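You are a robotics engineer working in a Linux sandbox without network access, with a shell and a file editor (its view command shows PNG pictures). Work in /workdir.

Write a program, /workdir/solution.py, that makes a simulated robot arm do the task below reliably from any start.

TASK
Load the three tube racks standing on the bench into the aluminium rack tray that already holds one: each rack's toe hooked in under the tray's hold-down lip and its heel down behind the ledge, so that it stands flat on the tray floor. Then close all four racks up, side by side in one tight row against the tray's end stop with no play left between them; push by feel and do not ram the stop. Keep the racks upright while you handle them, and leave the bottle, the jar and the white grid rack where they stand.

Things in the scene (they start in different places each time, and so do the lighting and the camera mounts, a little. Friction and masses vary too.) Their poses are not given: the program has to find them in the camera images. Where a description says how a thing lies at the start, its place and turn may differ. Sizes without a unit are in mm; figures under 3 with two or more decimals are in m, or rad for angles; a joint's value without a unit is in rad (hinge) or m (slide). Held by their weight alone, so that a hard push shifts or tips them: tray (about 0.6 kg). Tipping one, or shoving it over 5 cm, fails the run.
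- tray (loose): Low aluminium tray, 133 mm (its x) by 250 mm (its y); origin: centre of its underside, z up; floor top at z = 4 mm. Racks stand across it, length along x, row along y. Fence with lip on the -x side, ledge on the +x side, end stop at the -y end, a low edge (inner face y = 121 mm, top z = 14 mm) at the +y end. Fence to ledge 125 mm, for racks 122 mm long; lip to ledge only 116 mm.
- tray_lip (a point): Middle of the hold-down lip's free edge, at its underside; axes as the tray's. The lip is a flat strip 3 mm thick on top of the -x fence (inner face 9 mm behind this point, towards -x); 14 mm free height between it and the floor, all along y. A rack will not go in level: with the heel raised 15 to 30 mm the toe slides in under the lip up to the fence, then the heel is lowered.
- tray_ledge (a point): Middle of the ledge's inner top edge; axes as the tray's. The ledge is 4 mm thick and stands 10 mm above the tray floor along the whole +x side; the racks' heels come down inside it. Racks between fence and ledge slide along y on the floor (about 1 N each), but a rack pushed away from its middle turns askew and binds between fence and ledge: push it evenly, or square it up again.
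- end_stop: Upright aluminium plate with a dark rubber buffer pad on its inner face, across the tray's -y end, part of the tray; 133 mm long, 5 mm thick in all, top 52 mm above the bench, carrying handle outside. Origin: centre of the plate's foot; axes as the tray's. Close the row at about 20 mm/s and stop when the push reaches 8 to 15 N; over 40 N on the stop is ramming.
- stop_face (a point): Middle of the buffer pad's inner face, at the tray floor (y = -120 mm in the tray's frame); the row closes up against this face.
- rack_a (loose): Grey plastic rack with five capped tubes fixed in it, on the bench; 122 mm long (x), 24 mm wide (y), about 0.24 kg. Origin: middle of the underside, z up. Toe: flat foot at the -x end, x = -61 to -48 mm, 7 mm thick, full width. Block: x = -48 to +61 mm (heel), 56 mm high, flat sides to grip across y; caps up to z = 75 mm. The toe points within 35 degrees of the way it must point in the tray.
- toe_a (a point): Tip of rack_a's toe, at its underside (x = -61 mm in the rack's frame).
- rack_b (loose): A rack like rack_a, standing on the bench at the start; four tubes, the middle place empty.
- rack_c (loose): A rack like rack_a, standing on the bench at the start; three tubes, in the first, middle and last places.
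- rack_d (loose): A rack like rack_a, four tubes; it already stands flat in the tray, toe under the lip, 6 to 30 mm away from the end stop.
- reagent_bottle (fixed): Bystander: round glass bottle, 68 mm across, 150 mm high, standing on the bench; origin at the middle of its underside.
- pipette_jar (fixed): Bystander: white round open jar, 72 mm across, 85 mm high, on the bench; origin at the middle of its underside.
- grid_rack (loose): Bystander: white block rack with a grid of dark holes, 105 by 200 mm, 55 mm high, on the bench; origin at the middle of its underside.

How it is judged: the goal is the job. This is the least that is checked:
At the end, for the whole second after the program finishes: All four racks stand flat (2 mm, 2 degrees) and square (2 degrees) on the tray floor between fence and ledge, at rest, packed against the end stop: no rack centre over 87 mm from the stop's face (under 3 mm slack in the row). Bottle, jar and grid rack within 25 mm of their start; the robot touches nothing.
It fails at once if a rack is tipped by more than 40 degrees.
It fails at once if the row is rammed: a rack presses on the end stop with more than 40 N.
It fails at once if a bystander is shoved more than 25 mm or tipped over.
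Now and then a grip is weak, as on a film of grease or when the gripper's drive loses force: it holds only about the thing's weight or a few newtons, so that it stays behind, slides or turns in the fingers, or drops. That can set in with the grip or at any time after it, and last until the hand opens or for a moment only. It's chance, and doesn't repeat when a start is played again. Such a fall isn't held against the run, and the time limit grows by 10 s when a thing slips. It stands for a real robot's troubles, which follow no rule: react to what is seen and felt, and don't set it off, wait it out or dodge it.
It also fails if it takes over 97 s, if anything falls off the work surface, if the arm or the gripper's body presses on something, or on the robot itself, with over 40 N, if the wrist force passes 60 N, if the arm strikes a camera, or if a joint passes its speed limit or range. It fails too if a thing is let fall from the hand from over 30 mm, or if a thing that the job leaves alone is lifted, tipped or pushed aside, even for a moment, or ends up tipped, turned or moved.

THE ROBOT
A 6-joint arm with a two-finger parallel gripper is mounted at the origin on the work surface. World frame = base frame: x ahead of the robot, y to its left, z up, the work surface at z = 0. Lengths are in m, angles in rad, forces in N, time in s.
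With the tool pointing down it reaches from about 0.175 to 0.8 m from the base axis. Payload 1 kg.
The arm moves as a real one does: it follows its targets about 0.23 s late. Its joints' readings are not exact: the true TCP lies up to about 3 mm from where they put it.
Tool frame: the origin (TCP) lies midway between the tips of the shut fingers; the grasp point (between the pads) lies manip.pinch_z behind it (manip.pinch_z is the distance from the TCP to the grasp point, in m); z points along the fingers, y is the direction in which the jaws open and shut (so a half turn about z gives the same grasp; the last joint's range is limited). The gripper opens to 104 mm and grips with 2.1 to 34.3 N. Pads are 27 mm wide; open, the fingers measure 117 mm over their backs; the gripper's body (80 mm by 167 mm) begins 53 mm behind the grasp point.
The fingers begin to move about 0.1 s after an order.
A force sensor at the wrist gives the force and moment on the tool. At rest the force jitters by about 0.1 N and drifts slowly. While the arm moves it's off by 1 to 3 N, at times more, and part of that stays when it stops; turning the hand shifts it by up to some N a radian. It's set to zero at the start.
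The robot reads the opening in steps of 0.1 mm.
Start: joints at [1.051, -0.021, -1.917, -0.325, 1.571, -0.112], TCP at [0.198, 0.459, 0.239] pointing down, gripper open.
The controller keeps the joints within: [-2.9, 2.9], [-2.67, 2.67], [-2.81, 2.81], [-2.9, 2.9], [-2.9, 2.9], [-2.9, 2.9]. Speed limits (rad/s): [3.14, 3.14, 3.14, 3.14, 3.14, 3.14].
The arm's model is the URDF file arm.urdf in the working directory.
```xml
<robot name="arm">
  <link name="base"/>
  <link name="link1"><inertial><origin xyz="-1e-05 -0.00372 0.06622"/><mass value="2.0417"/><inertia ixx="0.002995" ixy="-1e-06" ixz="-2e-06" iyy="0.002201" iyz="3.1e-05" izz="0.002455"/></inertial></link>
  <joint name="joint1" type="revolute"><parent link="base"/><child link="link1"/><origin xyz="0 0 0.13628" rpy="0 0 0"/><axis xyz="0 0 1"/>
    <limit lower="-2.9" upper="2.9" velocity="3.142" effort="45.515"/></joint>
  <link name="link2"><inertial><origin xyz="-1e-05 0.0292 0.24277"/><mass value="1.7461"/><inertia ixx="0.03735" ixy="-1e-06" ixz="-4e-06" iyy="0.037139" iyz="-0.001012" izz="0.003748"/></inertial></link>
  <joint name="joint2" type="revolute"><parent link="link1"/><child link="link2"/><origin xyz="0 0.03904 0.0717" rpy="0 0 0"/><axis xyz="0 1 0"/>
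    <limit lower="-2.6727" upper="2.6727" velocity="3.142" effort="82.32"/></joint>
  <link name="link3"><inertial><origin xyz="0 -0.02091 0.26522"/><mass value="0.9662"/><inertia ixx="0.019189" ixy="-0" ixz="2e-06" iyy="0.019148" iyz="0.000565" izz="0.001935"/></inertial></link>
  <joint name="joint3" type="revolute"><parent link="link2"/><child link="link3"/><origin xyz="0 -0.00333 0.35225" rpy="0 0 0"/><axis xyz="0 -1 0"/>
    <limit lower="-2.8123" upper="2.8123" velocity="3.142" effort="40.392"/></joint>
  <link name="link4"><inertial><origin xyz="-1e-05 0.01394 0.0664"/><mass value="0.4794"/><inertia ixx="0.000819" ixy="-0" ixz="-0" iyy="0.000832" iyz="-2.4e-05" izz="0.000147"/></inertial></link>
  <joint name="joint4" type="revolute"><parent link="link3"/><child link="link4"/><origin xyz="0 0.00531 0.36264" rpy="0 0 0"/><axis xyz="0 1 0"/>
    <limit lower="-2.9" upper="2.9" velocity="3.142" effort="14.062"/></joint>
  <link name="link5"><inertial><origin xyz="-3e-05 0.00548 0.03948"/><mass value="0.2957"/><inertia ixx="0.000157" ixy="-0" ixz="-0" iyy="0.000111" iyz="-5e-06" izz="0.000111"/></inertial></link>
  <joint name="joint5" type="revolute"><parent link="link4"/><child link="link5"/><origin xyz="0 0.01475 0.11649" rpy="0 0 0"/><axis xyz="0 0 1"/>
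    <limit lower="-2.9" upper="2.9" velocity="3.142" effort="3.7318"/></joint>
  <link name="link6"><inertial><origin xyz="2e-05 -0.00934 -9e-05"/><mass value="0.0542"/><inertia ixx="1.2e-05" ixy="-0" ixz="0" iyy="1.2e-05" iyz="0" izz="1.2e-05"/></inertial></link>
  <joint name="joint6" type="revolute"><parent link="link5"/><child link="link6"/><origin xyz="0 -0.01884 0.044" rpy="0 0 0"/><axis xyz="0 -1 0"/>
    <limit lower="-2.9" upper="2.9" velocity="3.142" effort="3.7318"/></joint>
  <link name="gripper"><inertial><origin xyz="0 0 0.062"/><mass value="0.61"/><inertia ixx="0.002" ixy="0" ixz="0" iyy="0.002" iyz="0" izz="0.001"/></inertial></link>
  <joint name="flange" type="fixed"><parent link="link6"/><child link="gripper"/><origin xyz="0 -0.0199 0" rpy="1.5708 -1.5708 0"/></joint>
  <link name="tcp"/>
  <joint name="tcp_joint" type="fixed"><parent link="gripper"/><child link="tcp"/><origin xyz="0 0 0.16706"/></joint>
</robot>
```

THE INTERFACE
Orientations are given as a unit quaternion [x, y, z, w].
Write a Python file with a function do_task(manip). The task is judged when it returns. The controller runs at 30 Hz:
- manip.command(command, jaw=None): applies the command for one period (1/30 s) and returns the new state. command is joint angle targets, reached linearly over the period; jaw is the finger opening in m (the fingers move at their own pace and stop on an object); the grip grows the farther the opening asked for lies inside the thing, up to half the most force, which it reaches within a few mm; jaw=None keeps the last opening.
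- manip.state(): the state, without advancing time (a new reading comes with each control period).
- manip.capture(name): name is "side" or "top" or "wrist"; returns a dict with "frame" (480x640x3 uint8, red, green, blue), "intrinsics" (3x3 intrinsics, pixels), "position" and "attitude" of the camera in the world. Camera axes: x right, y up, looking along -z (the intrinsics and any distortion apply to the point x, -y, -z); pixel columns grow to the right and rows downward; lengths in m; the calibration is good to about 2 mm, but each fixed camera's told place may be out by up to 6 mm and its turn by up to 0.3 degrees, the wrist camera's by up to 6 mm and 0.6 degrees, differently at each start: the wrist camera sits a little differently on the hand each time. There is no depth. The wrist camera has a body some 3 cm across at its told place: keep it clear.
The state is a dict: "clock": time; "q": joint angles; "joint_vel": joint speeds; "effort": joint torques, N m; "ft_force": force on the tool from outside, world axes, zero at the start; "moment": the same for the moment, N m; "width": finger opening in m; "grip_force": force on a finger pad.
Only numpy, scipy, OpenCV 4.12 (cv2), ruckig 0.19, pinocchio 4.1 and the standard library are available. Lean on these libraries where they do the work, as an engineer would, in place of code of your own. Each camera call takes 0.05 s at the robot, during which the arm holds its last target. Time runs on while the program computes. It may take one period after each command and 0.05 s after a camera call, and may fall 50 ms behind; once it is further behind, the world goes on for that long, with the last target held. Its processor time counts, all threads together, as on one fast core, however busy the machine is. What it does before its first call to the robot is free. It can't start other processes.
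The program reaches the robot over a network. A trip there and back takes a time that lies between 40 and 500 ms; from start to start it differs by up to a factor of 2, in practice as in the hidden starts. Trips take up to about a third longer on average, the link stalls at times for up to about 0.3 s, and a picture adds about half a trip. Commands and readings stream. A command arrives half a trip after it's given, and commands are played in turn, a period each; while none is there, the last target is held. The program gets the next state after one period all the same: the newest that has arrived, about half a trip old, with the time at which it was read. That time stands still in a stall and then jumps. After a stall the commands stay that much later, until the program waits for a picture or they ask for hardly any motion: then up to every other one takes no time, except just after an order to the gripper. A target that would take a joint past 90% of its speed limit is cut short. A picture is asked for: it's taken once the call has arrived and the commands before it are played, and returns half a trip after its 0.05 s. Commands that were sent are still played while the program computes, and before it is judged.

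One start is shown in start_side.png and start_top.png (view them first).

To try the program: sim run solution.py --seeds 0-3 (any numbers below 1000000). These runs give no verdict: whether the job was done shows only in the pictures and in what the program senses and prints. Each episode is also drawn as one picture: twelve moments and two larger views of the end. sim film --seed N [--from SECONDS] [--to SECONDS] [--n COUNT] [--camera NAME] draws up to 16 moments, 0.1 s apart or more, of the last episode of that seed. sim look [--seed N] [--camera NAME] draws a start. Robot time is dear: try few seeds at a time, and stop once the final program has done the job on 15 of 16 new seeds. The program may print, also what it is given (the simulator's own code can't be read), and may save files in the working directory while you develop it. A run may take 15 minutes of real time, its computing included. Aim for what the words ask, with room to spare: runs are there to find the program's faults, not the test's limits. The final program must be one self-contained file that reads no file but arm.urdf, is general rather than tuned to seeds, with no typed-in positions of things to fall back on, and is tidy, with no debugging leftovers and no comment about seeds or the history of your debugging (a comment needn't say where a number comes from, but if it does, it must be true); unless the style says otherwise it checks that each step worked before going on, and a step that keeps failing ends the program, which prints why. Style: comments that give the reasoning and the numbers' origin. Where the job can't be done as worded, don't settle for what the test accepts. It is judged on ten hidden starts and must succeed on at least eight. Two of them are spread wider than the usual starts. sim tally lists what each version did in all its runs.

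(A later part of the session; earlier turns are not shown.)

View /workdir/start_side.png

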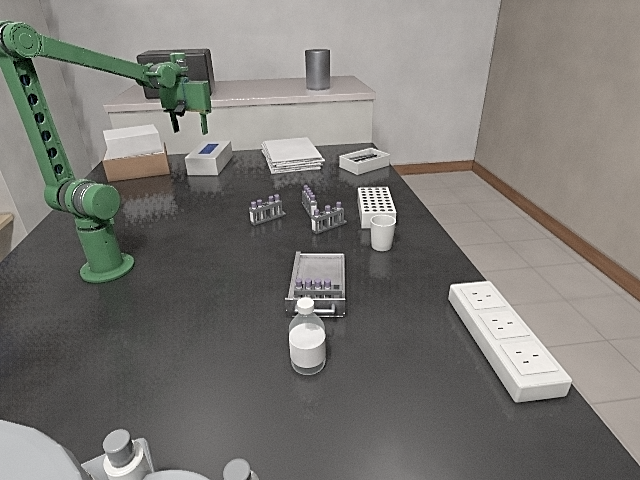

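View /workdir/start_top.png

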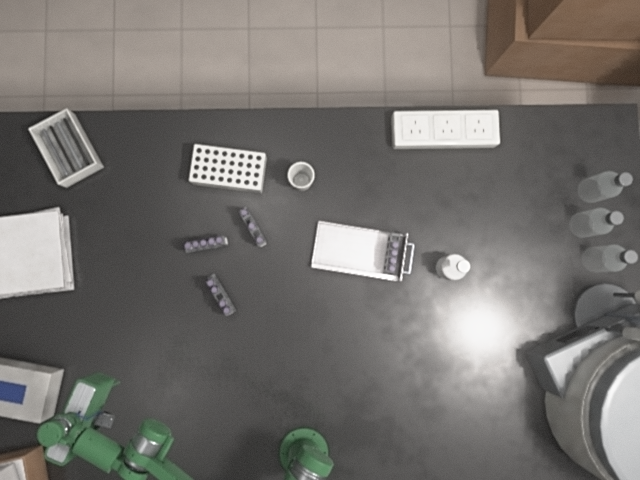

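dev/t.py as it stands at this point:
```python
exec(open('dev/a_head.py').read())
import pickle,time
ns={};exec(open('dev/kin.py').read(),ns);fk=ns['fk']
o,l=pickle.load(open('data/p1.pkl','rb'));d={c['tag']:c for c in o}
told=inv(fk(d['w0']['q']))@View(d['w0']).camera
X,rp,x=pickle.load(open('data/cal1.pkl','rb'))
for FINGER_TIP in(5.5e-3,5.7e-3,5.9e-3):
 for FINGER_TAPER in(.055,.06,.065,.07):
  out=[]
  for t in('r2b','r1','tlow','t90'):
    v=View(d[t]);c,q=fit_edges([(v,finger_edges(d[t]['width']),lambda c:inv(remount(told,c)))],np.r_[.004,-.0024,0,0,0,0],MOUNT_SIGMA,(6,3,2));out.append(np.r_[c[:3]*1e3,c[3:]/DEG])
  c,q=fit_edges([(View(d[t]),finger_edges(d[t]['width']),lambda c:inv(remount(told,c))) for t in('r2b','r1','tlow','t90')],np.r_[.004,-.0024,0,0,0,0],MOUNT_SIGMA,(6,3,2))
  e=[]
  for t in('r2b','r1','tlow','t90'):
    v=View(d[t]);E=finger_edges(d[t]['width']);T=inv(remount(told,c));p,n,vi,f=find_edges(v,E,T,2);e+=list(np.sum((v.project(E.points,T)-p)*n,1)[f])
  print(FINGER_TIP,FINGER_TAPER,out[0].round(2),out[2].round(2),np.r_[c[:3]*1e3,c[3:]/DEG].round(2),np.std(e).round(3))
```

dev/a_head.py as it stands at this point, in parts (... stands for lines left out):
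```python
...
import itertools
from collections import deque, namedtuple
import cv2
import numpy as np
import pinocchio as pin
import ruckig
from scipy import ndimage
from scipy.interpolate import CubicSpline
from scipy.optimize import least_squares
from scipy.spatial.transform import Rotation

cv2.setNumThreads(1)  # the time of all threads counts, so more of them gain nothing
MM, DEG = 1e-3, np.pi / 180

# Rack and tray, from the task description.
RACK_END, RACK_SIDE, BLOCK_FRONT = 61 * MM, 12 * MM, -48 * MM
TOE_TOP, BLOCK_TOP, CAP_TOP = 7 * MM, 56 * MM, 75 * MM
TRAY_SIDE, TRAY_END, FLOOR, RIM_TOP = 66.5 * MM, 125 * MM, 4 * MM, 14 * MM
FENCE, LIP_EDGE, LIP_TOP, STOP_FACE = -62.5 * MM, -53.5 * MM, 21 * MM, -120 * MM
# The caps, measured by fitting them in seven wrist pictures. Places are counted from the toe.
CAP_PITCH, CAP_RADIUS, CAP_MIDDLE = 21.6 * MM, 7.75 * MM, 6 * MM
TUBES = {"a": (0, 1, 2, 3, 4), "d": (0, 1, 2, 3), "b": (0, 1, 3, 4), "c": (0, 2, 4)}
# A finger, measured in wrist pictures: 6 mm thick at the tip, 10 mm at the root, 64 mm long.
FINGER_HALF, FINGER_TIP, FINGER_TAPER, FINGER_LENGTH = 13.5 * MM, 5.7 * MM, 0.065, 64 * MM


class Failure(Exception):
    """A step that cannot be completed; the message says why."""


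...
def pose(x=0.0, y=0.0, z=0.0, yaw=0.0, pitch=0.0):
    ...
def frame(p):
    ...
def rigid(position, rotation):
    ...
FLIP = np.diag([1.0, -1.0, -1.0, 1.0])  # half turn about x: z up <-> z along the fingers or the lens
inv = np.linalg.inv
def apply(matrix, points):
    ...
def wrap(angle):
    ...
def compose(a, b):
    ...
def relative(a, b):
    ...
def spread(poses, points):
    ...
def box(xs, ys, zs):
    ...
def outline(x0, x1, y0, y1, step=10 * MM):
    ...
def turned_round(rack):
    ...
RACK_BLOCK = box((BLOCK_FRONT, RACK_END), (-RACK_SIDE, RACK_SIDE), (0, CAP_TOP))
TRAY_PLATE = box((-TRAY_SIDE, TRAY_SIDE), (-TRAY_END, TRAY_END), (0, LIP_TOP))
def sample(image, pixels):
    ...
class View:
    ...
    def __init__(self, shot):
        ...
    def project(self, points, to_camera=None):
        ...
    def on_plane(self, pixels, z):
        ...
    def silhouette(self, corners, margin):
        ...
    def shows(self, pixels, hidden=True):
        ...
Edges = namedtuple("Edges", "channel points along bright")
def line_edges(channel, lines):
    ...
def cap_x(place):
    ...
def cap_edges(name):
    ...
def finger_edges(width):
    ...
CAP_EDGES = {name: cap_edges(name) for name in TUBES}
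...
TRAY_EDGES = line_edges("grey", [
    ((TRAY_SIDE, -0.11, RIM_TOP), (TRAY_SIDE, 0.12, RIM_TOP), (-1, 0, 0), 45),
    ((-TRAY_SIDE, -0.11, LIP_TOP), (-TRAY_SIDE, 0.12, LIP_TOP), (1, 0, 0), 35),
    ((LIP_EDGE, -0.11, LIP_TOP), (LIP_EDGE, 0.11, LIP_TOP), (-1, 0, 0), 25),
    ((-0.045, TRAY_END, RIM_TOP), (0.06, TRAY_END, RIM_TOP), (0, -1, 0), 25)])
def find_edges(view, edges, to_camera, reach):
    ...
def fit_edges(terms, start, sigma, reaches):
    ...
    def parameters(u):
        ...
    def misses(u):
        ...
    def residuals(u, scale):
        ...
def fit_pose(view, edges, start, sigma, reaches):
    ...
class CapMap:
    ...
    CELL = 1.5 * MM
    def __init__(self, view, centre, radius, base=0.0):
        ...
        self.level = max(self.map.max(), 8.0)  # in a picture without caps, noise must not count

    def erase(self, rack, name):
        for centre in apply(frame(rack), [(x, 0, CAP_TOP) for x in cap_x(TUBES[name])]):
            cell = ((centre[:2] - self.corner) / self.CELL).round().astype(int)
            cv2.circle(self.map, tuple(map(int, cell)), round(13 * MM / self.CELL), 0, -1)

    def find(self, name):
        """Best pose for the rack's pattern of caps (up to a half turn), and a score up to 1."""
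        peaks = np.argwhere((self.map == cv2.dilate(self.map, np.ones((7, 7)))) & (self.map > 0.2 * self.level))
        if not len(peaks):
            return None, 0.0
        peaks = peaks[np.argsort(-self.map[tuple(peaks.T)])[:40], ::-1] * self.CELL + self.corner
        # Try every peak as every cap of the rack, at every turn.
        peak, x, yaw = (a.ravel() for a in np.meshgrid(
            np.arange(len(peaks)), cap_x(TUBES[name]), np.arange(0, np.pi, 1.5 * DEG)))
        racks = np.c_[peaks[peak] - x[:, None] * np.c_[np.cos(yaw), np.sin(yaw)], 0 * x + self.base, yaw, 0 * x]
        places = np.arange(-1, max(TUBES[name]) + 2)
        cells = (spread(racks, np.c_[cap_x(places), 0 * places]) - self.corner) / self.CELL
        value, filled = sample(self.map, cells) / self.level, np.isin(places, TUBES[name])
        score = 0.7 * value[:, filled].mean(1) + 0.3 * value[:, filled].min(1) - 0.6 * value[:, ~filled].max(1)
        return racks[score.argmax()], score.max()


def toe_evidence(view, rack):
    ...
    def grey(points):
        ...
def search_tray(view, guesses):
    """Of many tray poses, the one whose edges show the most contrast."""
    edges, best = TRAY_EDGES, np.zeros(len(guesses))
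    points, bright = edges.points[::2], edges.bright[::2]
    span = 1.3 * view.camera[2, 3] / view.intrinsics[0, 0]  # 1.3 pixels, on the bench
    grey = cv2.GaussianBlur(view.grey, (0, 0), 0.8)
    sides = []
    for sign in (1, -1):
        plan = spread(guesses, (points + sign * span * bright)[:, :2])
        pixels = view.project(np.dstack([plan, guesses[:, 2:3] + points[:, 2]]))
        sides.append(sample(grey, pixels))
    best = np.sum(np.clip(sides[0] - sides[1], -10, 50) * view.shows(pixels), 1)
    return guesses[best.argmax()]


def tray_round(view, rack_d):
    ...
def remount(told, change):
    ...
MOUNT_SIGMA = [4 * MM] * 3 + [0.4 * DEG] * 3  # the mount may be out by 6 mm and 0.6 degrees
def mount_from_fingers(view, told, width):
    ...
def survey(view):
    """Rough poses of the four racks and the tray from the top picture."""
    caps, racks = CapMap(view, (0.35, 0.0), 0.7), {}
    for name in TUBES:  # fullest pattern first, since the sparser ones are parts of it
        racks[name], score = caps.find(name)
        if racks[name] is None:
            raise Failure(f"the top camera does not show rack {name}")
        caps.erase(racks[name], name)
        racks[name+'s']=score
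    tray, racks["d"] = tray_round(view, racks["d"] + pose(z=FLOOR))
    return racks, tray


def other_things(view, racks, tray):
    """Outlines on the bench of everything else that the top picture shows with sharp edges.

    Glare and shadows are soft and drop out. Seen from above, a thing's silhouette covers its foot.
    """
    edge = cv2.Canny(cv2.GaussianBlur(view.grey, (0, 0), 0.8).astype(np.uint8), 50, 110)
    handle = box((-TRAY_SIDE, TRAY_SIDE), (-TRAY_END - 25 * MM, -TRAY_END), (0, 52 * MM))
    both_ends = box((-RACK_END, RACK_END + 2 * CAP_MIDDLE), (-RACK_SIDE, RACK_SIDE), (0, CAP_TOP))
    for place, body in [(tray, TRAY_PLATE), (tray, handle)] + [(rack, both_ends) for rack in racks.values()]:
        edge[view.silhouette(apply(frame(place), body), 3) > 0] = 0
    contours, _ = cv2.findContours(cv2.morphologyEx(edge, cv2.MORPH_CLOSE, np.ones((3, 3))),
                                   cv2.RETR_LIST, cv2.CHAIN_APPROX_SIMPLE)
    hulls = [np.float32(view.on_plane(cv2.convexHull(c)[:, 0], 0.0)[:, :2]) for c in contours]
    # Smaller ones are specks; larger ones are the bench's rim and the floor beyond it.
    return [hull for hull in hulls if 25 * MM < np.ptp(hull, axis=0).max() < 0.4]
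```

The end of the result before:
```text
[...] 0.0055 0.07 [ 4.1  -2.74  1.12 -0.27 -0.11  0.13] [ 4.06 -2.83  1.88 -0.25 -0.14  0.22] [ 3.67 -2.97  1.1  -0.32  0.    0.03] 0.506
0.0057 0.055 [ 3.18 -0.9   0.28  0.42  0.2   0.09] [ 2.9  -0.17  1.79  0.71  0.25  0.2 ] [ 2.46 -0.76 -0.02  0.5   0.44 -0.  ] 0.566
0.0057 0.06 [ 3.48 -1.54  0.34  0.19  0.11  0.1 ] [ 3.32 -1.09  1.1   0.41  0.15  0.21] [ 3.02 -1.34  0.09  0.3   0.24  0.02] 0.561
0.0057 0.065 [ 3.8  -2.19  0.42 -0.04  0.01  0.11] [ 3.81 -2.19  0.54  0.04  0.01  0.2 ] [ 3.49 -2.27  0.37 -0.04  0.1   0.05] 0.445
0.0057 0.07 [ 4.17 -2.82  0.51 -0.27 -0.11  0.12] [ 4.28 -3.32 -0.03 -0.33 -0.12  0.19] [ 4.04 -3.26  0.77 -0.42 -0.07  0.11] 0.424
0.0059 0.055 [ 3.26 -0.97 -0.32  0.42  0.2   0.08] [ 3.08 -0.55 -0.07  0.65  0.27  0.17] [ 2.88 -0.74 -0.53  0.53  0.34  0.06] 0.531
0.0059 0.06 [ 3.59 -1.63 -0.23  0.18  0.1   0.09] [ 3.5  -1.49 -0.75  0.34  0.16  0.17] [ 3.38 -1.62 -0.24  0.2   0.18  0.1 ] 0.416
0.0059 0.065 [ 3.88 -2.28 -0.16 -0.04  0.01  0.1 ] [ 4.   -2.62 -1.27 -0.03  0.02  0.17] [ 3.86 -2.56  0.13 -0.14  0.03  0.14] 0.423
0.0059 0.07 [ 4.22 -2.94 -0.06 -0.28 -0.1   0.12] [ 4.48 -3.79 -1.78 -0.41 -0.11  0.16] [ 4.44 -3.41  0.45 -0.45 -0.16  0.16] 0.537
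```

```bash
cd /workdir; python3 - <<'E'
s=open('dev/a_head.py').read()
s=s.replace("13.5 * MM, 5.7 * MM, 0.065,","13.5 * MM, 5.85 * MM, 0.063,")
a=s.index("    caps, racks = CapMap(view, (0.35");b=s.index('    tray, racks["d"] = tray_round')
s=s[:a]+'''    caps, racks = CapMap(view, (0.35, 0.0), 0.7), {}
    while len(racks) < len(TUBES):  # clearest first, so that a rack in glare is not mixed up with another
        found = {name: caps.find(name) for name in TUBES if name not in racks}
        name = max(found, key=lambda n: found[n][1])
        if found[name][0] is None:
            raise Failure(f"the top camera does not show rack {name}")
        racks[name] = found[name][0]
        caps.erase(racks[name], name)
'''+s[b:]
a=s.index("def other_things")
s=s[:a]+'''def other_things(view, racks, tray):
    """Outlines on the bench of the bystanders and other clutter: bright things with sharp edges.

    Glare is bright but soft, shadows are sharp but dark. A silhouette covers the thing's foot.
    """
    grey = cv2.GaussianBlur(view.grey, (0, 0), 0.8).astype(np.uint8)
    bright = 1.4 * np.median(grey)  # most of the picture is the dark bench
    edge = cv2.Canny(grey, 50, 110) * (cv2.dilate(grey, np.ones((5, 5))) > bright)
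    handle = box((-TRAY_SIDE, TRAY_SIDE), (-TRAY_END - 25 * MM, -TRAY_END), (0, 52 * MM))
    both_ends = box((-RACK_END, RACK_END + 2 * CAP_MIDDLE), (-RACK_SIDE, RACK_SIDE), (0, CAP_TOP))
    for place, body in [(tray, TRAY_PLATE), (tray, handle)] + [(rack, both_ends) for rack in racks.values()]:
        edge[view.silhouette(apply(frame(place), body), 3) > 0] = 0
    contours, _ = cv2.findContours(cv2.morphologyEx(edge, cv2.MORPH_CLOSE, np.ones((3, 3))),
                                   cv2.RETR_LIST, cv2.CHAIN_APPROX_SIMPLE)
    things = []
    for hull in map(cv2.convexHull, contours):
        foot = np.float32(view.on_plane(hull[:, 0], 0.0)[:, :2])
        size = cv2.minAreaRect(foot)[1]
        if min(size) > 40 * MM and max(size) < 0.4:  # neither a speck nor the bench's own rim
            inside = cv2.fillConvexPoly(np.zeros_like(grey), hull, 1) > 0
            if np.mean(grey[inside] > bright) > 0.4:
                things.append(foot)
    return things
'''
s=s.replace('''    def find(self, name):
        """Best pose for the rack's pattern of caps (up to a half turn), and a score up to 1."""''','''    def find(self, name, near=None):
        """Best pose for the rack's pattern of caps (up to a half turn), and a score up to 1.

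        With `near`, only poses close to that one are tried.
        """''')
s=s.replace("""        peak, x, yaw = (a.ravel() for a in np.meshgrid(
            np.arange(len(peaks)), cap_x(TUBES[name]), np.arange(0, np.pi, 1.5 * DEG)))
""","""        turns = np.arange(0, 180, 1.5) * DEG if near is None else near[3] + np.arange(-15, 15.1, 1) * DEG
        peak, x, yaw = (a.ravel() for a in np.meshgrid(np.arange(len(peaks)), cap_x(TUBES[name]), turns))
""")
s=s.replace("""        return racks[score.argmax()], score.max()
""","""        if near is not None:
            score[np.linalg.norm(racks[:, :2] - near[:2], axis=1) > 20 * MM] = 0
        return racks[score.argmax()], score.max()
""")
s=s.replace("    edges, best = TRAY_EDGES, np.zeros(len(guesses))\n    points, bright = edges.points[::2], edges.bright[::2]","    points, bright = TRAY_EDGES.points[::2], TRAY_EDGES.bright[::2]")
s=s.replace("    best = np.sum(np.clip(sides[0] - sides[1], -10, 50) * view.shows(pixels), 1)\n    return guesses[best.argmax()]","    contrast = np.sum(np.clip(sides[0] - sides[1], -10, 50) * view.shows(pixels), 1)\n    return guesses[contrast.argmax()]")
open('dev/a_head.py','w').write(s)
E
cat > dev/b_arm.py <<'E'


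# -------------------------------------------------------------------------------------- motion

Pace = namedtuple("Pace", "speed accel turn")  # m/s, m/s^2, and rad/s for the fastest joint
TRAVEL = Pace(0.55, 1.5, 2.0)
APPROACH = Pace(0.2, 0.7, 1.0)
CARRY = Pace(0.28, 0.6, 1.6)    # gentle, so that the rack's weight can still be felt
CROSS = Pace(0.1, 0.4, 0.9)     # over the tray: if the rack drops, stop before the tray is shoved far
FINE = Pace(0.05, 0.25, 0.6)
PUSH = Pace(0.02, 0.2, 0.3)     # the speed that the task gives for closing the row
CREEP = Pace(0.005, 0.1, 0.1)   # a contact is felt some 0.25 s late, which is 1.3 mm at this speed

PERIOD = 1 / 30
LAG = 0.09            # the joints follow like two first-order lags of this length (fitted to a recording)
WRIST_RANGE = 2.86    # the last joint stops at 2.9
SHOULDER_OFFSET = 0.0558  # sideways offset of the tool from the arm's plane, summed from the URDF


def wrist_angle(poses):
    """The last joint's angle with the hand pointing down at these poses."""
    x, y = poses[..., 0], poses[..., 1]
    return np.arctan2(y, x) - np.arcsin(SHOULDER_OFFSET / np.maximum(np.hypot(x, y), 0.1)) - poses[..., 3]


def within_wrist_range(hand):
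    """The same place with the nearest yaw that the last joint can reach."""
    angle = wrist_angle(hand)
    return hand + pose(yaw=angle - np.clip(wrap(angle), -WRIST_RANGE, WRIST_RANGE))


def bezier(controls, count=30):
    """Poses along Bezier curves; the control poses lie along the last axis but one."""
    controls = np.asarray(controls)
    order, t = controls.shape[-2] - 1, np.linspace(0, 1, count)[:, None]
    k = np.arange(order + 1)
    return (comb(order, k) * t ** k * (1 - t) ** (order - k)) @ controls


class Arm:
    def __init__(self, manip):
        self.manip, self.jaw = manip, None
        self.model = pin.buildModelFromUrdf("arm.urdf")
        self.data, self.tcp = self.model.createData(), self.model.getFrameId("tcp")
        self.state = manip.state()
        self.forces = deque([self.state["ft_force"]], maxlen=8)
        self.q = np.array(self.state["q"])  # where the arm was last sent, as joints and as a pose
        tool = self.forward(self.q)
        self.pose = within_wrist_range(pose(*tool[:3, 3], np.arctan2(tool[1, 0], tool[0, 0])))

    def forward(self, q):
        pin.framesForwardKinematics(self.model, self.data, np.asarray(q))
        return self.data.oMf[self.tcp].homogeneous

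    def inverse(self, hand, q):
        goal = pin.SE3(frame(hand) @ FLIP)
        for _ in range(30):
            error = pin.log6(pin.SE3(self.forward(q)).actInv(goal)).vector
            if np.linalg.norm(error) < 1e-6:
                if np.all(np.abs(q) < self.model.upperPositionLimit - 0.005):
                    return q
                break
            q = q + np.linalg.solve(pin.computeFrameJacobian(self.model, self.data, q, self.tcp), error)
        raise Failure(f"the arm cannot reach {np.round(hand, 3)}")

    def position(self):
        """Where the newest reading puts the TCP; it belongs to the same instant as the force."""
        return self.forward(self.state["q"])[:3, 3].copy()

    def force(self, readings=3):
        return np.mean(list(self.forces)[-readings:], 0)

    def send(self, q):
        limit = self.model.upperPositionLimit - 0.005
        self.state = self.manip.command(np.clip(q, -limit, limit), self.jaw)
        self.forces.append(self.state["ft_force"])

    def hold(self, seconds, until=None):
        for _ in range(round(seconds / PERIOD)):
            self.send(self.q)
            if until and until():
                break

    def set_jaw(self, width):
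        """Move the fingers and wait until they are there, or have stopped on something."""
        self.jaw, widths = width, deque(maxlen=4)

        def done():
            widths.append(self.state["width"])
            stopped = len(widths) == 4 and np.ptp(widths) < 0.15 * MM and self.state["grip_force"] > 1
            return abs(widths[-1] - width) < 1.5 * MM or (stopped and width < widths[-1])
        self.hold(1.2, done)

    def follow(self, poses, pace, stop=None):
        """Run along poses spaced evenly in time. Returns False if `stop()` cut the move short."""
        joints = [self.q]
        for hand in poses[1:]:
            joints.append(self.inverse(hand, joints[-1]))
        step = max(np.linalg.norm(np.diff(poses[:, :3], axis=0), axis=1).max(),
                   np.abs(np.diff(joints, axis=0)).max() * pace.speed / pace.turn, 1e-6)
        along = step * np.arange(len(poses))
        path = CubicSpline(along, joints)
        limits, profile = ruckig.InputParameter(1), ruckig.Trajectory(1)
        limits.target_position = [along[-1]]
        limits.max_velocity, limits.max_acceleration, limits.max_jerk = [pace.speed], [pace.accel], [4 * pace.accel]
        ruckig.Ruckig(1).calculate(limits, profile)
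        for t in np.arange(PERIOD, profile.duration + PERIOD, PERIOD):
            (s,), (v,), (a,) = profile.at_time(min(t, profile.duration))
            # Leading the target by the inverse of the lag keeps the arm on the path and on time.
            self.send(path(s) + path(s, 1) * (2 * LAG * v + LAG ** 2 * a) + path(s, 2) * (LAG * v) ** 2)
            if stop and stop():
                self.q, self.pose = path(s), CubicSpline(along, poses)(s)
                return False
        self.q, self.pose = joints[-1], poses[-1]
        return True

    def move(self, hand, pace, stop=None, via=()):
        """Go straight to a pose, or on a curve drawn towards the `via` poses."""
        return self.follow(bezier([self.pose, *via, hand]), pace, stop)

    def pressed(self, direction, limit):
        """A test for more than `limit` N along a direction, over what is felt now."""
        rest = self.force(5)
        return lambda: (self.force() - rest) @ direction > limit

    def bumped(self, limit):
        rest = self.force(5)
        return lambda: np.linalg.norm(self.force() - rest) > limit


# ------------------------------------------------------------------------------------ planning

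class Clearance:
    """Distance in plan view to the nearest of some convex outlines."""
    CELL, CORNER, SIZE = 2 * MM, np.array([-0.2, -0.85]), (550, 850)

    def __init__(self, outlines):
        free = np.ones(self.SIZE, np.uint8)
        for points in outlines:
            cells = ((points[:, :2] - self.CORNER) / self.CELL * 16).round().astype(np.int32)
            cv2.fillConvexPoly(free, cv2.convexHull(np.ascontiguousarray(cells[:, ::-1])), 0, shift=4)
        self.distance = np.minimum(cv2.distanceTransform(free, cv2.DIST_L2, 5) * self.CELL, 1.0)

    def __call__(self, poses, points):
        """The least distance of the points, for each pose that carries them."""
        cells = np.clip(((spread(poses, points) - self.CORNER) / self.CELL + 0.5).astype(int), 0,
                        np.subtract(self.SIZE, 1))
        return self.distance[cells[..., 0], cells[..., 1]].min(-1)


# A rack and the fingers on it, covered by discs: their centres in the rack's frame, and their radius.
LOAD_DISCS = np.array([(x, 0) for x in np.linspace(-51, 51, 8)] + [(x, y) for x in (-2, 12) for y in (-9, 9)]) * MM
LOAD_RADIUS = 15 * MM
HAND_RADIUS = 95 * MM  # half the diagonal of the gripper's body
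ORIGIN = np.zeros((1, 2))


def plan_carry(start, goal, solid, tall, tray_area):
    """A level curve for the rack between the things on the bench, or None if none is clear.

    The curve's two inner control poses are found by the cross-entropy method.
    """
    rng = np.random.default_rng(0)
    mean, sigma = np.linspace(start, goal, 4)[1:3], np.tile(pose(0.15, 0.15, 0, 1.2), (2, 1))
    # A rack that starts close to something cannot be asked for more room than it has.
    needed = min(10 * MM, solid(start, LOAD_DISCS) - LOAD_RADIUS - 2 * MM)
    inner = mean[None]
    for count in (500, 150, 150, 100, 100):
        inner = np.concatenate([inner, mean + sigma * rng.standard_normal((count, 2, 5))])
        ends = np.broadcast_to([start, goal], inner.shape)
        paths = bezier(np.concatenate([ends[:, :1], inner, ends[:, 1:]], 1), 50)
        room = solid(paths, LOAD_DISCS) - LOAD_RADIUS
        reach = np.hypot(paths[..., 0], paths[..., 1])
        fault = np.max([needed - room, 0.02 * (np.abs(wrist_angle(paths)) - WRIST_RANGE - 0.02),
                        reach - max(0.76, reach[0, 0]), min(0.25, reach[0, 0]) - reach], axis=(0, 2)).clip(0)
        steps = np.linalg.norm(np.diff(paths, axis=1) * (1, 1, 0, CARRY.speed / CARRY.turn, 0), axis=2)
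        # Over the tray the rack goes slowly, and should be square already in case it drops there.
        over_tray = tray_area(paths, LOAD_DISCS) < 2 * LOAD_RADIUS
        cost = (25 * (steps.max(1) + steps.mean(1)) + 300 * fault + 40 * (30 * MM - room).clip(0).mean(1)
                + np.sum(over_tray[:, 1:] * steps * (1 + 3 * np.abs(paths[:, 1:, 3] - goal[3])), 1)
                + 10 * (HAND_RADIUS + 15 * MM - tall(paths, ORIGIN)).clip(0).mean(1))
        order = np.argsort(cost)[:15]
        inner = inner[order]
        mean, sigma = inner[:5].mean(0), inner.std(0)
    return paths[order[0]] if fault[order[0]] < 0.5 * MM else None
E
sed -i 's/^from scipy.spatial.transform import Rotation/&\nfrom scipy.special import comb/' dev/a_head.py
cat > dev/c_job.py <<'E'


# ------------------------------------------------------------------------------------- the job

GRIP_X = 5 * MM         # at the rack's centre of mass, so that it hangs level
GRIP_Z = 20 * MM        # fingertips this far up the rack leave 9 mm between the caps and the hand's body
LOOK_Z = 0.115          # TCP height for looking: the fingertips clear racks and jar by 30 mm
CARRY_Z = 27 * MM       # 6 mm over the lip; a rack that slides down is still upright between the fingers
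HIGH_CARRY_Z = 0.1      # over racks and jar, for when there is no way between them
ROW_PITCH = 44 * MM     # racks go in 20 mm apart, which is room for a finger to open
TILT = 9 * DEG          # heel 19 mm above the toe, in the 15 to 30 mm that the task gives
TOE_LIFT = 2.5 * MM     # half the spare height under the lip at that tilt
TOE_OUTSIDE = LIP_EDGE + 6 * MM
TOE_AT_FENCE = FENCE + TOE_TOP * np.sin(TILT)  # the tilted toe touches with its upper corner
RACK_WIDTH = 2 * RACK_SIDE
UP = np.array([0.0, 0.0, 1.0])


class Setback(Exception):
    """A try that went wrong but can be repeated once the rack has been put down."""


class Job:
    def __init__(self, manip):
        self.manip, self.arm = manip, Arm(manip)
        top = View(manip.capture("top"))
        self.racks, self.tray = survey(top)
        self.things = other_things(top, self.racks, self.tray)
        self.measured = set()   # what the wrist camera has seen; for racks, which end is the toe too
        self.loaded = ["d"]     # the racks in the tray, from the stop outwards
        view = View(manip.capture("wrist"))
        self.told_mount = inv(self.arm.forward(self.arm.q)) @ view.camera
        self.mount_change, _ = mount_from_fingers(view, self.told_mount, self.arm.state["width"])
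        self.grip = self.grip_seen = None  # the held rack's pose in the hand: for use, and as pictured

    def say(self, text):
        print(f"{self.arm.state['clock']:5.1f} s  {text}")

    def run(self):
        self.measure_tray()
        waiting = [name for name in TUBES if name not in self.loaded]
        while waiting:
            name = self.choose(waiting)
            self.load(name)
            waiting.remove(name)
        self.close_row()

    # ---- looking

    def picture(self):
        """A wrist picture with the corrected mount, and the hand marked as being in the way."""
        self.arm.hold(0.1)
        view = View(self.manip.capture("wrist"))
        view.tool = view.camera @ inv(self.told_mount)
        view.camera = view.tool @ remount(self.told_mount, self.mount_change)
        view.width = self.arm.state["width"]
        view.hidden = cv2.dilate(np.uint8(cv2.blur(view.green, (3, 3)) > 10), np.ones((7, 7)))
        return view

    def hide_all_but_tray(self, view):
        """Mark the racks and the fingers' pads, whose edges could be taken for the tray's."""
        for rack in self.racks.values():
            if np.linalg.norm(rack[:2] - self.tray[:2]) < 0.25:
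                view.hidden |= view.silhouette(apply(frame(rack), RACK_BLOCK), 6)
        for side in (-1, 1):
            pad = box((-FINGER_HALF, FINGER_HALF), side * (view.width / 2 + np.array([0, FINGER_TIP])),
                      (0, -FINGER_LENGTH))
            view.hidden |= view.silhouette(apply(view.tool, pad), 5)

    def shift_map(self, shift):
        """The top camera's error is much the same for neighbours, so one correction serves for all."""
        self.things = [thing + shift for thing in self.things]
        for name in set(self.racks) - self.measured:
            self.racks[name] = self.racks[name] + pose(*shift)

    def travel(self, hand):
        """Move the empty hand above the racks, and higher still when passing the bottle."""
        hand = within_wrist_range(hand)
        ends, via = np.array([self.arm.pose, hand]), ()
        if self.tall_things()(bezier(ends), ORIGIN).min() < 70 * MM:
            via = ends.copy()
            via[:, 2] = 0.24
        if not self.arm.move(hand, TRAVEL, self.arm.bumped(20), via):
            raise Failure("the hand ran into something")

    def measure_tray(self):
        """Fit the tray and the camera's mount together, to pictures from two heights.

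        The parallax between them gives the camera's tilt and the fingers give its place.
        """
        self.arm.jaw = 60 * MM
        over = pose(x=-16 * MM, y=10 * MM)  # puts the camera right over the ledge, so its side is unseen
        self.travel(compose(self.tray, over + pose(z=0.26)))
        high = self.picture()
        rack, score = CapMap(high, self.racks["d"], 0.1, FLOOR).find("d")
        if score < 0.4:
            raise Failure("the wrist camera does not show the rack in the tray")
        tray, rack = tray_round(high, rack)
        self.shift_map(tray[:2] - self.tray[:2])
        self.tray, self.racks["d"] = tray, rack
        self.measured.add("d")
        self.travel(self.arm.pose + pose(z=LOOK_Z - self.arm.pose[2]))
        views = high, self.picture()
        terms, sigma = [], [3 * MM, 3 * MM, 3 * MM, 1 * DEG, 0]
        for view in views:
            self.hide_all_but_tray(view)
            terms += [(view, TRAY_EDGES, lambda p, v=view: inv(v.tool @ remount(self.told_mount, p)) @ frame(p[6:])),
                      (view, finger_edges(view.width), lambda p: inv(remount(self.told_mount, p)))]
        tray, _ = fit_pose(high, TRAY_EDGES, tray, sigma, (4, 2))
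        fitted, quality = fit_edges(terms, np.r_[self.mount_change, tray], MOUNT_SIGMA + sigma, (4, 2, 2))
        if quality < 0.5:
            raise Failure("the tray's edges cannot be made out")
        log('mount',self.mount_change*1e3,fitted[:6]*1e3,quality)
        self.mount_change, self.tray = fitted[:6], fitted[6:]
        self.say(f"tray at {self.tray[:3].round(4)}, turned {self.tray[3] / DEG:.1f} deg")

    def update_tray(self, view):
        """Follow the tray, which a touch may have shifted. Along y its edges are often out of view."""
        self.hide_all_but_tray(view)
        for search in (0, 8 * MM, 40 * MM):
            guesses = [compose(self.tray, pose(x, y, 0, turn)) for x, y, turn in
                       box(np.arange(-search, search + 1e-6, MM), [0], np.linspace(-4, 4, 17) * search)]
            tray, quality = fit_pose(view, TRAY_EDGES, search_tray(view, np.array(guesses)),
                                     (2 * MM, 2 * MM, 1.5 * MM, 1 * DEG, 0), (4, 2))
            log('tray',relative(self.tray,tray)*1e3,quality)
            if quality > 0.5:
                for name in self.loaded:
                    self.racks[name] = compose(tray, relative(self.tray, self.racks[name]))
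                self.tray = tray
                return
        raise Failure("the tray's edges cannot be made out")

    def tray_gap(self, racks):
        """How far racks are from the tray in plan view; negative when over it."""
        points = spread(racks, LOAD_DISCS) - self.tray[:2]
        local = np.abs(points @ frame(self.tray)[:2, :2]) - (TRAY_SIDE, TRAY_END)
        return np.linalg.norm(local.clip(0), axis=-1).min(-1) - LOAD_RADIUS

    def measure_rack(self, view, name, radius=0.15):
        """The rack's pose from its caps, with the toe the way it was last thought to be, or None."""
        expected = self.racks[name]
        base = self.tray[2] + (FLOOR if self.tray_gap(expected) < -10 * MM else 0)
        caps = CapMap(view, expected, radius, base)
        for near in (expected, None):
            rack, score = caps.find(name, near)
            if score < 0.4:
                continue
            if abs(wrap(rack[3] - expected[3])) > np.pi / 2:
                rack = turned_round(rack)
            # Only a rack that lies on some part of the tray can be anything but level.
            sigma = [3 * MM, 3 * MM, 3 * MM, 2 * DEG, 3 * DEG if self.tray_gap(rack) < -3 * MM else 0]
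            rack, quality = fit_pose(view, CAP_EDGES[name], rack, sigma, (8, 4, 2))
            log('rack',name,score,quality,rack*1e3)
            if quality > 0.6:
                return rack
        return None

    def inspect(self, name):
        """Go over the rack and measure it, from its heel end, as it will be gripped."""
        evidence, searched = 0.0, False
        for _ in range(5):
            rack = self.racks[name]
            in_tray = self.tray_gap(rack) < -10 * MM
            # In the tray the camera goes over the ledge; elsewhere beyond the rack, to see its end face.
            hand = compose(rack * (1, 1, 0, 1, 0), pose(x=-16 * MM if in_tray else 25 * MM, z=LOOK_Z))
            if self.arm.pose[2] < CAP_TOP:
                self.rise(hand if in_tray else None)
            self.arm.jaw = max(self.arm.jaw, 44 * MM)
            if np.abs(relative(within_wrist_range(hand), self.arm.pose)).max() > 1e-4:
                self.travel(hand)
            view = self.picture()
            found = self.measure_rack(view, name)
            if found is None:
                if searched:
                    break
                self.search(name)
                searched = True
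                continue
            offset = relative(rack, found)
            well_placed = np.hypot(*offset[:2]) < 20 * MM and abs(offset[3]) < 12 * DEG
            if name not in self.measured and not evidence and not searched and well_placed:
                self.shift_map(found[:2] - rack[:2])
            self.racks[name] = found
            if not well_placed:
                continue
            if name not in self.measured:
                e=toe_evidence(view, found);log('toe',e)
                evidence += e[0]/.15 - max(0,np.mean(e[1])-.05)/.08 
                if evidence < 1:  # the toe is at this end, or it is unclear: look at the other one
                    self.racks[name], evidence = turned_round(found), -evidence
                    continue
                self.measured.add(name)
            if in_tray:
                self.update_tray(view)
            return found
        raise Failure(f"rack {name} cannot be made out; it may have fallen over")

    def search(self, name):
        """Look for a rack that is not where it should be, from high up."""
        self.travel(self.arm.pose + pose(z=0.35 - self.arm.pose[2]))
        for view in (self.picture, lambda: View(self.manip.capture("top"))):
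            caps = CapMap(view(), self.racks[name], 0.4)
            for other in set(self.racks) - {name}:
                caps.erase(self.racks[other], other)
            rack, score = caps.find(name)
            if score > 0.3:
                self.racks[name] = rack
                self.measured.discard(name)
                return
        raise Failure(f"rack {name} is lost; it may have fallen over")

    # ---- choosing

    def obstacles(self, name):
        """Everything that a low rack or a finger could hit. Toes and the tray's rim pass underneath."""
        stop = box((-TRAY_SIDE, TRAY_SIDE), (-TRAY_END - 25 * MM, STOP_FACE), [0])
        return Clearance(self.things + [apply(frame(self.tray), stop)]
                         + [apply(frame(rack), RACK_BLOCK) for other, rack in self.racks.items() if other != name])

    def tall_things(self):
        """Only the bottle reaches up to the hand; from above it is about the size of the jar."""
        return Clearance([thing for thing in self.things if np.ptp(thing, axis=0).max() < 0.16])

    def best_grip(self, name):
        """Where along the rack and how wide open the fingers have room, and how much room that is."""
        solid, options = self.obstacles(name), []
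        for x, opening in itertools.product(GRIP_X + np.array([0, 10, -10, 20]) * MM, np.array([44, 37, 32]) * MM):
            backs = box(x + np.linspace(-1, 1, 5) * FINGER_HALF, np.array([-1, 1]) * (opening / 2 + 9 * MM), [0])
            options.append((solid(self.racks[name], backs[:, :2]), x, opening))
        return max(options, key=lambda o: min(o[0], 6 * MM) - 0.1 * abs(o[1] - GRIP_X) + 0.1 * o[2])

    def choose(self, waiting):
        """Of the racks that the fingers can get at, the nearest: that clears the way for the rest."""
        return min(waiting, key=lambda n: self.tray_gap(self.racks[n]) - 100 * min(self.best_grip(n)[0], 5 * MM))

    # ---- handling one rack

    def load(self, name):
        for tries in itertools.count():
            rack = self.inspect(name)
            if self.seated(rack):
                self.loaded.append(name)
                self.say(f"rack {name} stands in the tray: {self.describe(rack)}")
                return
            if tries == 5:
                raise Failure(f"rack {name} is still not in the tray after {tries} tries")
            try:
                self.pick(name)
                self.insert(name, self.bring(name))
            except Setback as setback:
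                self.say(f"rack {name}: {setback}")
                self.put_down(name)

    def seated(self, rack):
        """Flat on the floor between fence and ledge, which leaves the toe under the lip."""
        x, y, z, yaw, pitch = relative(self.tray, rack)
        return (abs(x) < 3 * MM and abs(y) < 0.11 and abs(z - FLOOR) < 2.5 * MM
                and abs(yaw) < 8 * DEG and abs(pitch) < 2.3 * DEG)

    def describe(self, rack):
        x, y, z, yaw, pitch = relative(self.tray, rack)
        return (f"{x / MM:+.1f} mm off centre, {(y - STOP_FACE) / MM:.1f} mm from the stop, "
                f"{(z - FLOOR) / MM:+.1f} mm off the floor, turned {yaw / DEG:+.1f}, tilted {pitch / DEG:+.1f} deg")

    def pick(self, name):
        arm, rack = self.arm, self.racks[name]
        self.grip = None
        room, x, opening = self.best_grip(name)
        if room < 1 * MM:
            raise Failure(f"there is no room for the fingers beside rack {name}")
        # The last joint falls 16 degrees short of some racks; the closing fingers turn those square.
        wanted = compose(rack, pose(x=x, z=GRIP_Z))
        hand = within_wrist_range(wanted)
        askew = abs(wrap(hand[3] - wanted[3]))
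        arm.jaw = opening + 2 * FINGER_HALF * np.tan(askew) * (opening < 40 * MM)
        # Line up sideways while still above the caps, then go straight down.
        above = hand + pose(z=arm.pose[2] - hand[2])
        offset = relative(above, arm.pose)
        if abs(offset[1]) > 4 * MM or abs(offset[3]) > 4 * DEG or arm.jaw < 40 * MM:
            arm.move(above, APPROACH)
        if not arm.move(hand, APPROACH, arm.bumped(10), via=[above]):
            raise Setback("the fingers met something on the way down")
        arm.set_jaw(RACK_WIDTH - 10 * MM)
        log('grip',arm.state['width'],arm.state['grip_force'])
        if abs(arm.state["width"] - RACK_WIDTH) > 2 * MM:
            raise Setback(f"the fingers closed to {arm.state['width'] / MM:.1f} mm")
        # The fingers set the rack's y and yaw in the hand, the bench its height; x is measured anew.
        view = self.picture()
        nominal = pose(x=-x, z=-GRIP_Z)
        grip, quality = self.fit_in_hand(view, name, nominal, (3 * MM, MM, 0, 0, 0), (12, 5, 2))
        log('inhand',(grip-nominal)*1e3,quality)
        if quality < 0.5:
            raise Setback("it does not sit in the fingers as it should")
        self.grip = grip * (1, 0, 1, 0, 0)
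        self.grip_seen, _ = self.fit_in_hand(view, name, grip, (3 * MM, MM, 3 * MM, 0, 0), (5, 2))

    def fit_in_hand(self, view, name, start, sigma, reaches):
        to_camera = inv(view.camera) @ view.tool @ FLIP
        return fit_edges([(view, CAP_EDGES[name], lambda p: to_camera @ frame(p))], start, sigma, reaches)

    def check_grip(self, name):
        """The caps near the camera are as far from the fingers as the toe is, so they show its slip."""
        seen, quality = self.fit_in_hand(self.picture(), name, self.grip_seen, (3 * MM, MM, 3 * MM, 0, 0), (8, 4, 2))
        log('check',(seen-self.grip_seen)*1e3,quality,self.arm.state['grip_force'],self.arm.force(5))
        if quality < 0.5 or np.linalg.norm((seen - self.grip_seen)[[0, 2]]) > 1.2 * MM:
            raise Setback("it has slipped in the fingers")

    def hand_for(self, rack):
        """The hand's pose that puts the held rack at this pose."""
        return compose(rack, -self.grip)

    def held_rack(self):
        return compose(self.arm.pose, self.grip)

    def toe_pose(self, x, y, lift, pitch):
        """The rack's pose with its toe at x, y in the tray and `lift` above the floor."""
        return compose(self.tray, compose(pose(x, y, FLOOR + lift, 0, pitch), pose(x=RACK_END)))

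    def bring(self, name):
        """Take the held rack to just before the lip, heel raised. Returns its y in the tray."""
        arm, rack = self.arm, self.held_rack()
        self.retreat = None
        last = relative(self.tray, self.racks[self.loaded[-1]])[1]
        toe = relative(self.tray, compose(rack, pose(x=-RACK_END)))
        if self.tray_gap(rack) < -10 * MM and FENCE - 2 * MM < toe[0] < TOE_OUTSIDE + 2 * MM and toe[2] < RIM_TOP:
            # Left half in by an earlier try: lifting it would lift the tray by its lip.
            y = relative(self.tray, rack)[1]
            arm.move(self.hand_for(self.toe_pose(max(toe[0], TOE_AT_FENCE + 3 * MM), y, TOE_LIFT, TILT)), FINE)
            self.check_grip(name)
            return y
        y = min(last + ROW_PITCH, 0.095)
        goal = self.toe_pose(TOE_OUTSIDE, y, CARRY_Z - FLOOR, 0)
        start = np.r_[rack[:2], max(rack[2] + RACK_END * abs(rack[4]) + 5 * MM, goal[2]), rack[3], 0]
        path = plan_carry(start, goal, self.obstacles(name), self.tall_things(),
                          Clearance([apply(frame(self.tray), TRAY_PLATE)]))
        low = path is not None
        if not low:
            self.say(f"no low way for rack {name}; taking it over the top")
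        arm.move(self.hand_for(start), APPROACH)
        self.check_grip(name)
        if low:
            # Stop short of the tray to check again, so as not to drag a dropped rack into it.
            gate = np.argmax(self.tray_gap(path) < 15 * MM)
            gate *= gate > 3
            if gate:
                self.carry(name, path[:gate + 1], CARRY)
            self.retreat = path[gate:]
            self.carry(name, path[gate:], CROSS)
        else:
            top = pose(z=HIGH_CARRY_Z - CARRY_Z)
            self.carry(name, bezier([start, start + top]), APPROACH)
            self.carry(name, bezier([start + top, goal + top]), CARRY)
            self.carry(name, bezier([goal + top, goal]), APPROACH)
        self.retreat = None
        if not arm.move(self.hand_for(self.toe_pose(TOE_OUTSIDE, y, TOE_LIFT, TILT)), FINE, arm.bumped(6)):
            raise Setback("it met something on the way down into the tray")
        return y

    def carry(self, name, racks, pace):
        """Take the rack along a path; stop and look whenever it seems lighter or meets something."""
        arm = self.arm
        while True:
            rest, bumped = arm.force(5), arm.bumped(5)
            arrived = arm.follow(np.array([self.hand_for(rack) for rack in racks]), pace,
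                                 lambda: bumped() or arm.force(8)[2] - rest[2] > 1.5)
            blocked = not arrived and bumped()
            if not arrived:
                log('carry stopped',blocked)
                arm.hold(0.3)
            self.check_grip(name)
            if arrived:
                return
            if blocked and bumped():
                raise Setback("it ran into something")
            reached = np.argmin(np.linalg.norm((racks - self.held_rack()) * (1, 1, 1, 0.1, 0), axis=1))
            racks = np.vstack([self.held_rack(), racks[min(reached + 1, len(racks) - 1):]])

    def insert(self, name, y):
        """Slide the toe in under the lip until the fence is felt, lower the heel, and let go."""
        arm, axes = self.arm, frame(self.tray)[:3, :3]

        def hand(x, lift=TOE_LIFT, pitch=TILT):
            return self.hand_for(self.toe_pose(x, y, lift, pitch))

        if not arm.move(hand(TOE_AT_FENCE + 2 * MM), FINE, arm.bumped(6)):
            raise Setback("the toe did not go under the lip")
        arm.hold(0.2)
        felt = not arm.move(hand(TOE_AT_FENCE - 2 * MM), CREEP, touch := arm.pressed(axes[:, 0], 2.0))
        arm.hold(0 if felt else 0.3, touch)
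        fence = TOE_AT_FENCE + (arm.position() - hand(TOE_AT_FENCE)[:3]) @ axes[:, 0]
        log('fence',felt,touch(),(fence-TOE_AT_FENCE)*1e3)
        # Level, the toe's tip is then about 1.1 mm from the fence and the heel 1.9 mm from the ledge.
        landed = arm.pressed(UP, 5)
        x = fence + 0.5 * MM
        arm.move(hand(x), FINE)
        self.check_grip(name)
        landed = arm.pressed(UP, 5)
        if not arm.move(hand(x, 1 * MM, 0), FINE, landed) and arm.pose[4] > 1.5 * DEG:
            raise Setback("the heel did not come down inside the ledge")
        landed = arm.pressed(UP, 2)
        if not landed():
            f=arm.move(hand(x, -2 * MM, 0), CREEP, landed)
            log('floor',not f,(arm.position()-hand(x,0,0)[:3])*1e3)
        self.racks[name] = self.held_rack()
        arm.set_jaw(RACK_WIDTH + 10 * MM)

    def put_down(self, name):
        """Stand a rack that has slipped or stuck on whatever is below it, and let go."""
        arm = self.arm
        if self.grip is not None and arm.state["width"] > RACK_WIDTH - 3 * MM:
            rack = self.held_rack()
            local = spread(relative(self.tray, rack), LOAD_DISCS)
            if self.retreat is not None and self.tray_gap(rack) < 5 * MM and local[:, 1].max() > TRAY_END - 18 * MM:
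                # It would not stand on the tray's rim, so go back the way it came.
                reached = np.argmin(np.linalg.norm(self.retreat[:, :2] - rack[:2], axis=1))
                arm.follow(np.array([arm.pose] + [self.hand_for(r) for r in self.retreat[:max(reached, 1)][::-1]]),
                           CROSS, arm.bumped(6))
                rack = self.held_rack()
            rest = np.r_[rack[:2], self.tray[2], rack[3], 0]
            if self.tray_gap(rack) < -10 * MM:  # toe on the floor, heel on the ledge
                rest += pose(z=(FLOOR + RIM_TOP) / 2, pitch=np.arcsin((RIM_TOP - FLOOR) / (2 * RACK_END)))
            # Held lightly, the rack slides back up in the fingers as it lands, wherever it has got to.
            arm.jaw = arm.state["width"] - 0.6 * MM
            arm.move(self.hand_for(rest), FINE, arm.pressed(UP, 12))
            self.racks[name] = self.held_rack()
        elif self.grip is not None:
            self.racks[name] = self.held_rack() * (1, 1, 0, 1, 0)
        arm.set_jaw(max(arm.jaw, RACK_WIDTH + 12 * MM))

    def rise(self, hand=None):
        """Straight up from beside a rack; on to a pose for looking if that is in the rack's plane."""
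        arm = self.arm
        above = np.r_[arm.pose[:2], LOOK_Z, arm.pose[3], 0]
        if hand is None or abs(relative(above, hand)[1]) > 3 * MM or abs(relative(above, hand)[3]) > 2 * DEG:
            arm.move(above, TRAVEL)
        else:
            arm.move(within_wrist_range(hand), TRAVEL, via=[above])

    # ---- closing the row

    def close_row(self):
        for _ in range(3):
            force = self.push_row()
            faults = self.row_faults()
            if not faults:
                self.say(f"done: the row is closed, last pushed with {force:.1f} N")
                return
            self.say("; ".join(faults))
        raise Failure("the row does not close up")

    def push_row(self):
        """Push the outer rack low down with both fingertips, spread so that it cannot turn askew."""
        arm, axes = self.arm, frame(self.tray)[:3, :3]
        lean = -20 * DEG  # fingertips first, which keeps the hand's body away from the caps

        def hand(y, z=FLOOR + 13 * MM):
            """With the fingertips' leading corners at y, z: too low to tip a rack 24 mm wide."""
            return compose(self.tray, compose(pose(GRIP_X, y, z, np.pi / 2, lean), pose(x=FINGER_HALF)))

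        outer = relative(self.tray, self.racks[self.loaded[-1]])
        start = outer[1] + RACK_SIDE + RACK_END * abs(outer[3]) + 6 * MM
        closed = STOP_FACE + len(self.loaded) * RACK_WIDTH
        arm.jaw = 59 * MM  # the tips then meet the posts between the rack's windows
        self.travel(hand(start, LOOK_Z))
        if not arm.move(hand(start), APPROACH, arm.bumped(10)):
            raise Failure("the fingers met something beside the row")
        arm.hold(0.3)
        rest, firm = arm.force(5), arm.pressed(axes[:, 1], 9)
        # The last few mm go slower, because the push is felt late and then grows fast.
        if arm.move(hand(closed + 3 * MM), PUSH, firm):
            arm.move(hand(closed - 6 * MM), CREEP, firm)
        arm.hold(0.3)
        force = (arm.force(5) - rest) @ axes[:, 1]
        log('push',force,(arm.position()-hand(closed)[:3])@axes*1e3)
        back = arm.pose + pose(*(10 * MM * axes[:, 1]))
        arm.move(back, FINE)
        arm.move(compose(self.tray, pose(y=closed - 20 * MM, z=LOOK_Z + 20 * MM, yaw=np.pi / 2)), TRAVEL,
                 via=[back + pose(z=LOOK_Z)] * 2)
        return force

    def row_faults(self):
        """What a picture of the row shows to be wrong with it, judged more strictly than the task does."""
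        view, faults = self.picture(), []
        for place, name in enumerate(self.loaded):
            self.racks[name] = compose(self.tray, pose(y=STOP_FACE + (place + 0.5) * RACK_WIDTH, z=FLOOR))
        self.update_tray(view)
        for place, name in enumerate(self.loaded):
            rack = self.measure_rack(view, name)
            if rack is None:
                raise Failure(f"rack {name} cannot be made out in the row")
            self.racks[name] = rack
            self.say(f"rack {name}: {self.describe(rack)}")
            _, y, _, yaw, _ = relative(self.tray, rack)
            if not self.seated(rack):
                raise Failure(f"rack {name} no longer stands flat in the tray")
            if abs(yaw) > 1.2 * DEG or y - STOP_FACE - (place + 0.5) * RACK_WIDTH > 1.8 * MM:
                faults.append(f"rack {name} is askew or has play")
        return faults


def do_task(manip):
    try:
        Job(manip).run()
    except Failure as failure:
        print(f"stopped: {failure}")
E
cat > dev/wrap.py <<'E'

import pickle
np.set_printoptions(precision=2,suppress=True,linewidth=170)
class Rec:
    def __init__(s,m):s.m=m;s.log=[];s.caps=[];s.notes=[];s.last=None
    def state(s):s.last=s.m.state();return s.last
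    def command(s,q,jaw=None):
        r=s.m.command(q,jaw);s.log.append((np.array(q),jaw,r));s.last=r;return r
    def capture(s,n):
        c=s.m.capture(n);c=dict(c);c['name']=n;c['st']=s.m.state();s.caps.append(c);return c
def log(*a):
    print('      .',round(REC.last['clock'],1),f'#{len(REC.caps)-1}',*[round(float(x),3) if isinstance(x,(float,np.floating)) else x for x in a])
_do=do_task
def do_task(m):
    global REC
    REC=Rec(m)
    try:_do(REC)
    finally:
        k='%04d'%(int(abs(REC.caps[0]['position'].sum())*1e7)%10000);print('REC',k)
        pickle.dump((REC.caps,REC.log),open(f'data/r{k}.pkl','wb'))
E
cat > dev/mk.sh <<'E'
cd /workdir; cat dev/a_head.py dev/b_arm.py dev/c_job.py dev/wrap.py $1 > try.py
E
sh dev/mk.sh; sim run try.py --seeds 1
```

```text
seed 1: ran (27.41 s, 0.3 s of it while the program computed)
  peaks (forces smoothed over 0.04 s; joint_speed as a share of its limit): {'wrist_N': 2.05, 'joint_speed': 0.61}
  printed:
          . 3.8 #3 mount [ 3.64 -2.35  0.12 -1.48  1.64  2.92] [ 3.98 -1.74 -0.44  3.27 -0.55  3.86] 0.988
      3.8 s  tray at [ 0.61 -0.19  0.  ], turned 12.6 deg
          . 5.5 #4 rack a 0.88 0.783 [ 550.31   29.47    0.88 2048.82   -0.  ]
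          . 5.5 #4 toe (np.float32(0.23708186), [np.float32(0.027894497), np.float32(0.06669712), np.float32(0.01656437)])
          . 7.6 #4 grip 0.024 17.148
          . 7.7 #5 inhand [0.81 0.09 0.   0.   0.  ] 0.413
      7.7 s  rack a: it does not sit in the fingers as it should
          . 9.6 #6 rack a 0.832 0.75 [ 550.03   29.46    1.08 2048.89    0.  ]
          . 11.6 #6 grip 0.024 17.148
          . 11.7 #7 inhand [1.15 0.05 0.   0.   0.  ] 0.379
     11.7 s  rack a: it does not sit in the fingers as it should
          . 13.6 #8 rack a 0.831 0.742 [ 549.77   29.18    0.65 2048.18    0.  ]
          . 15.7 #8 grip 0.024 17.149
          . 15.8 #9 inhand [1.1  0.15 0.   0.   0.  ] 0.462
     15.8 s  rack a: it does not sit in the fingers as it should
          . 17.8 #10 rack a 0.831 0.75 [ 549.44   29.17    0.76 2048.83   -0.  ]
          . 19.8 #10 grip 0.024 17.149
          . 19.9 #11 inhand [1.06 0.14 0.   0.   0.  ] 0.431
     19.9 s  rack a: it does not sit in the fingers as it should
          . 21.8 #12 rack a 0.828 0.742 [ 549.13   29.1     0.83 2048.88   -0.  ]
          . 23.8 #12 grip 0.024 17.148
          . 23.9 #13 inhand [1.08 0.09 0.   0.   0.  ] 0.431
     23.9 s  rack a: it does not sit in the fingers as it should
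          . 25.9 #14 rack a 0.831 0.742 [ 548.81   29.14    1.04 2048.65   -0.  ]
    stopped: rack a is still not in the tray after 5 tries
    REC 8007
seed 1 drawn, picture: /workdir/pics/film_27_1.png
1 run
```

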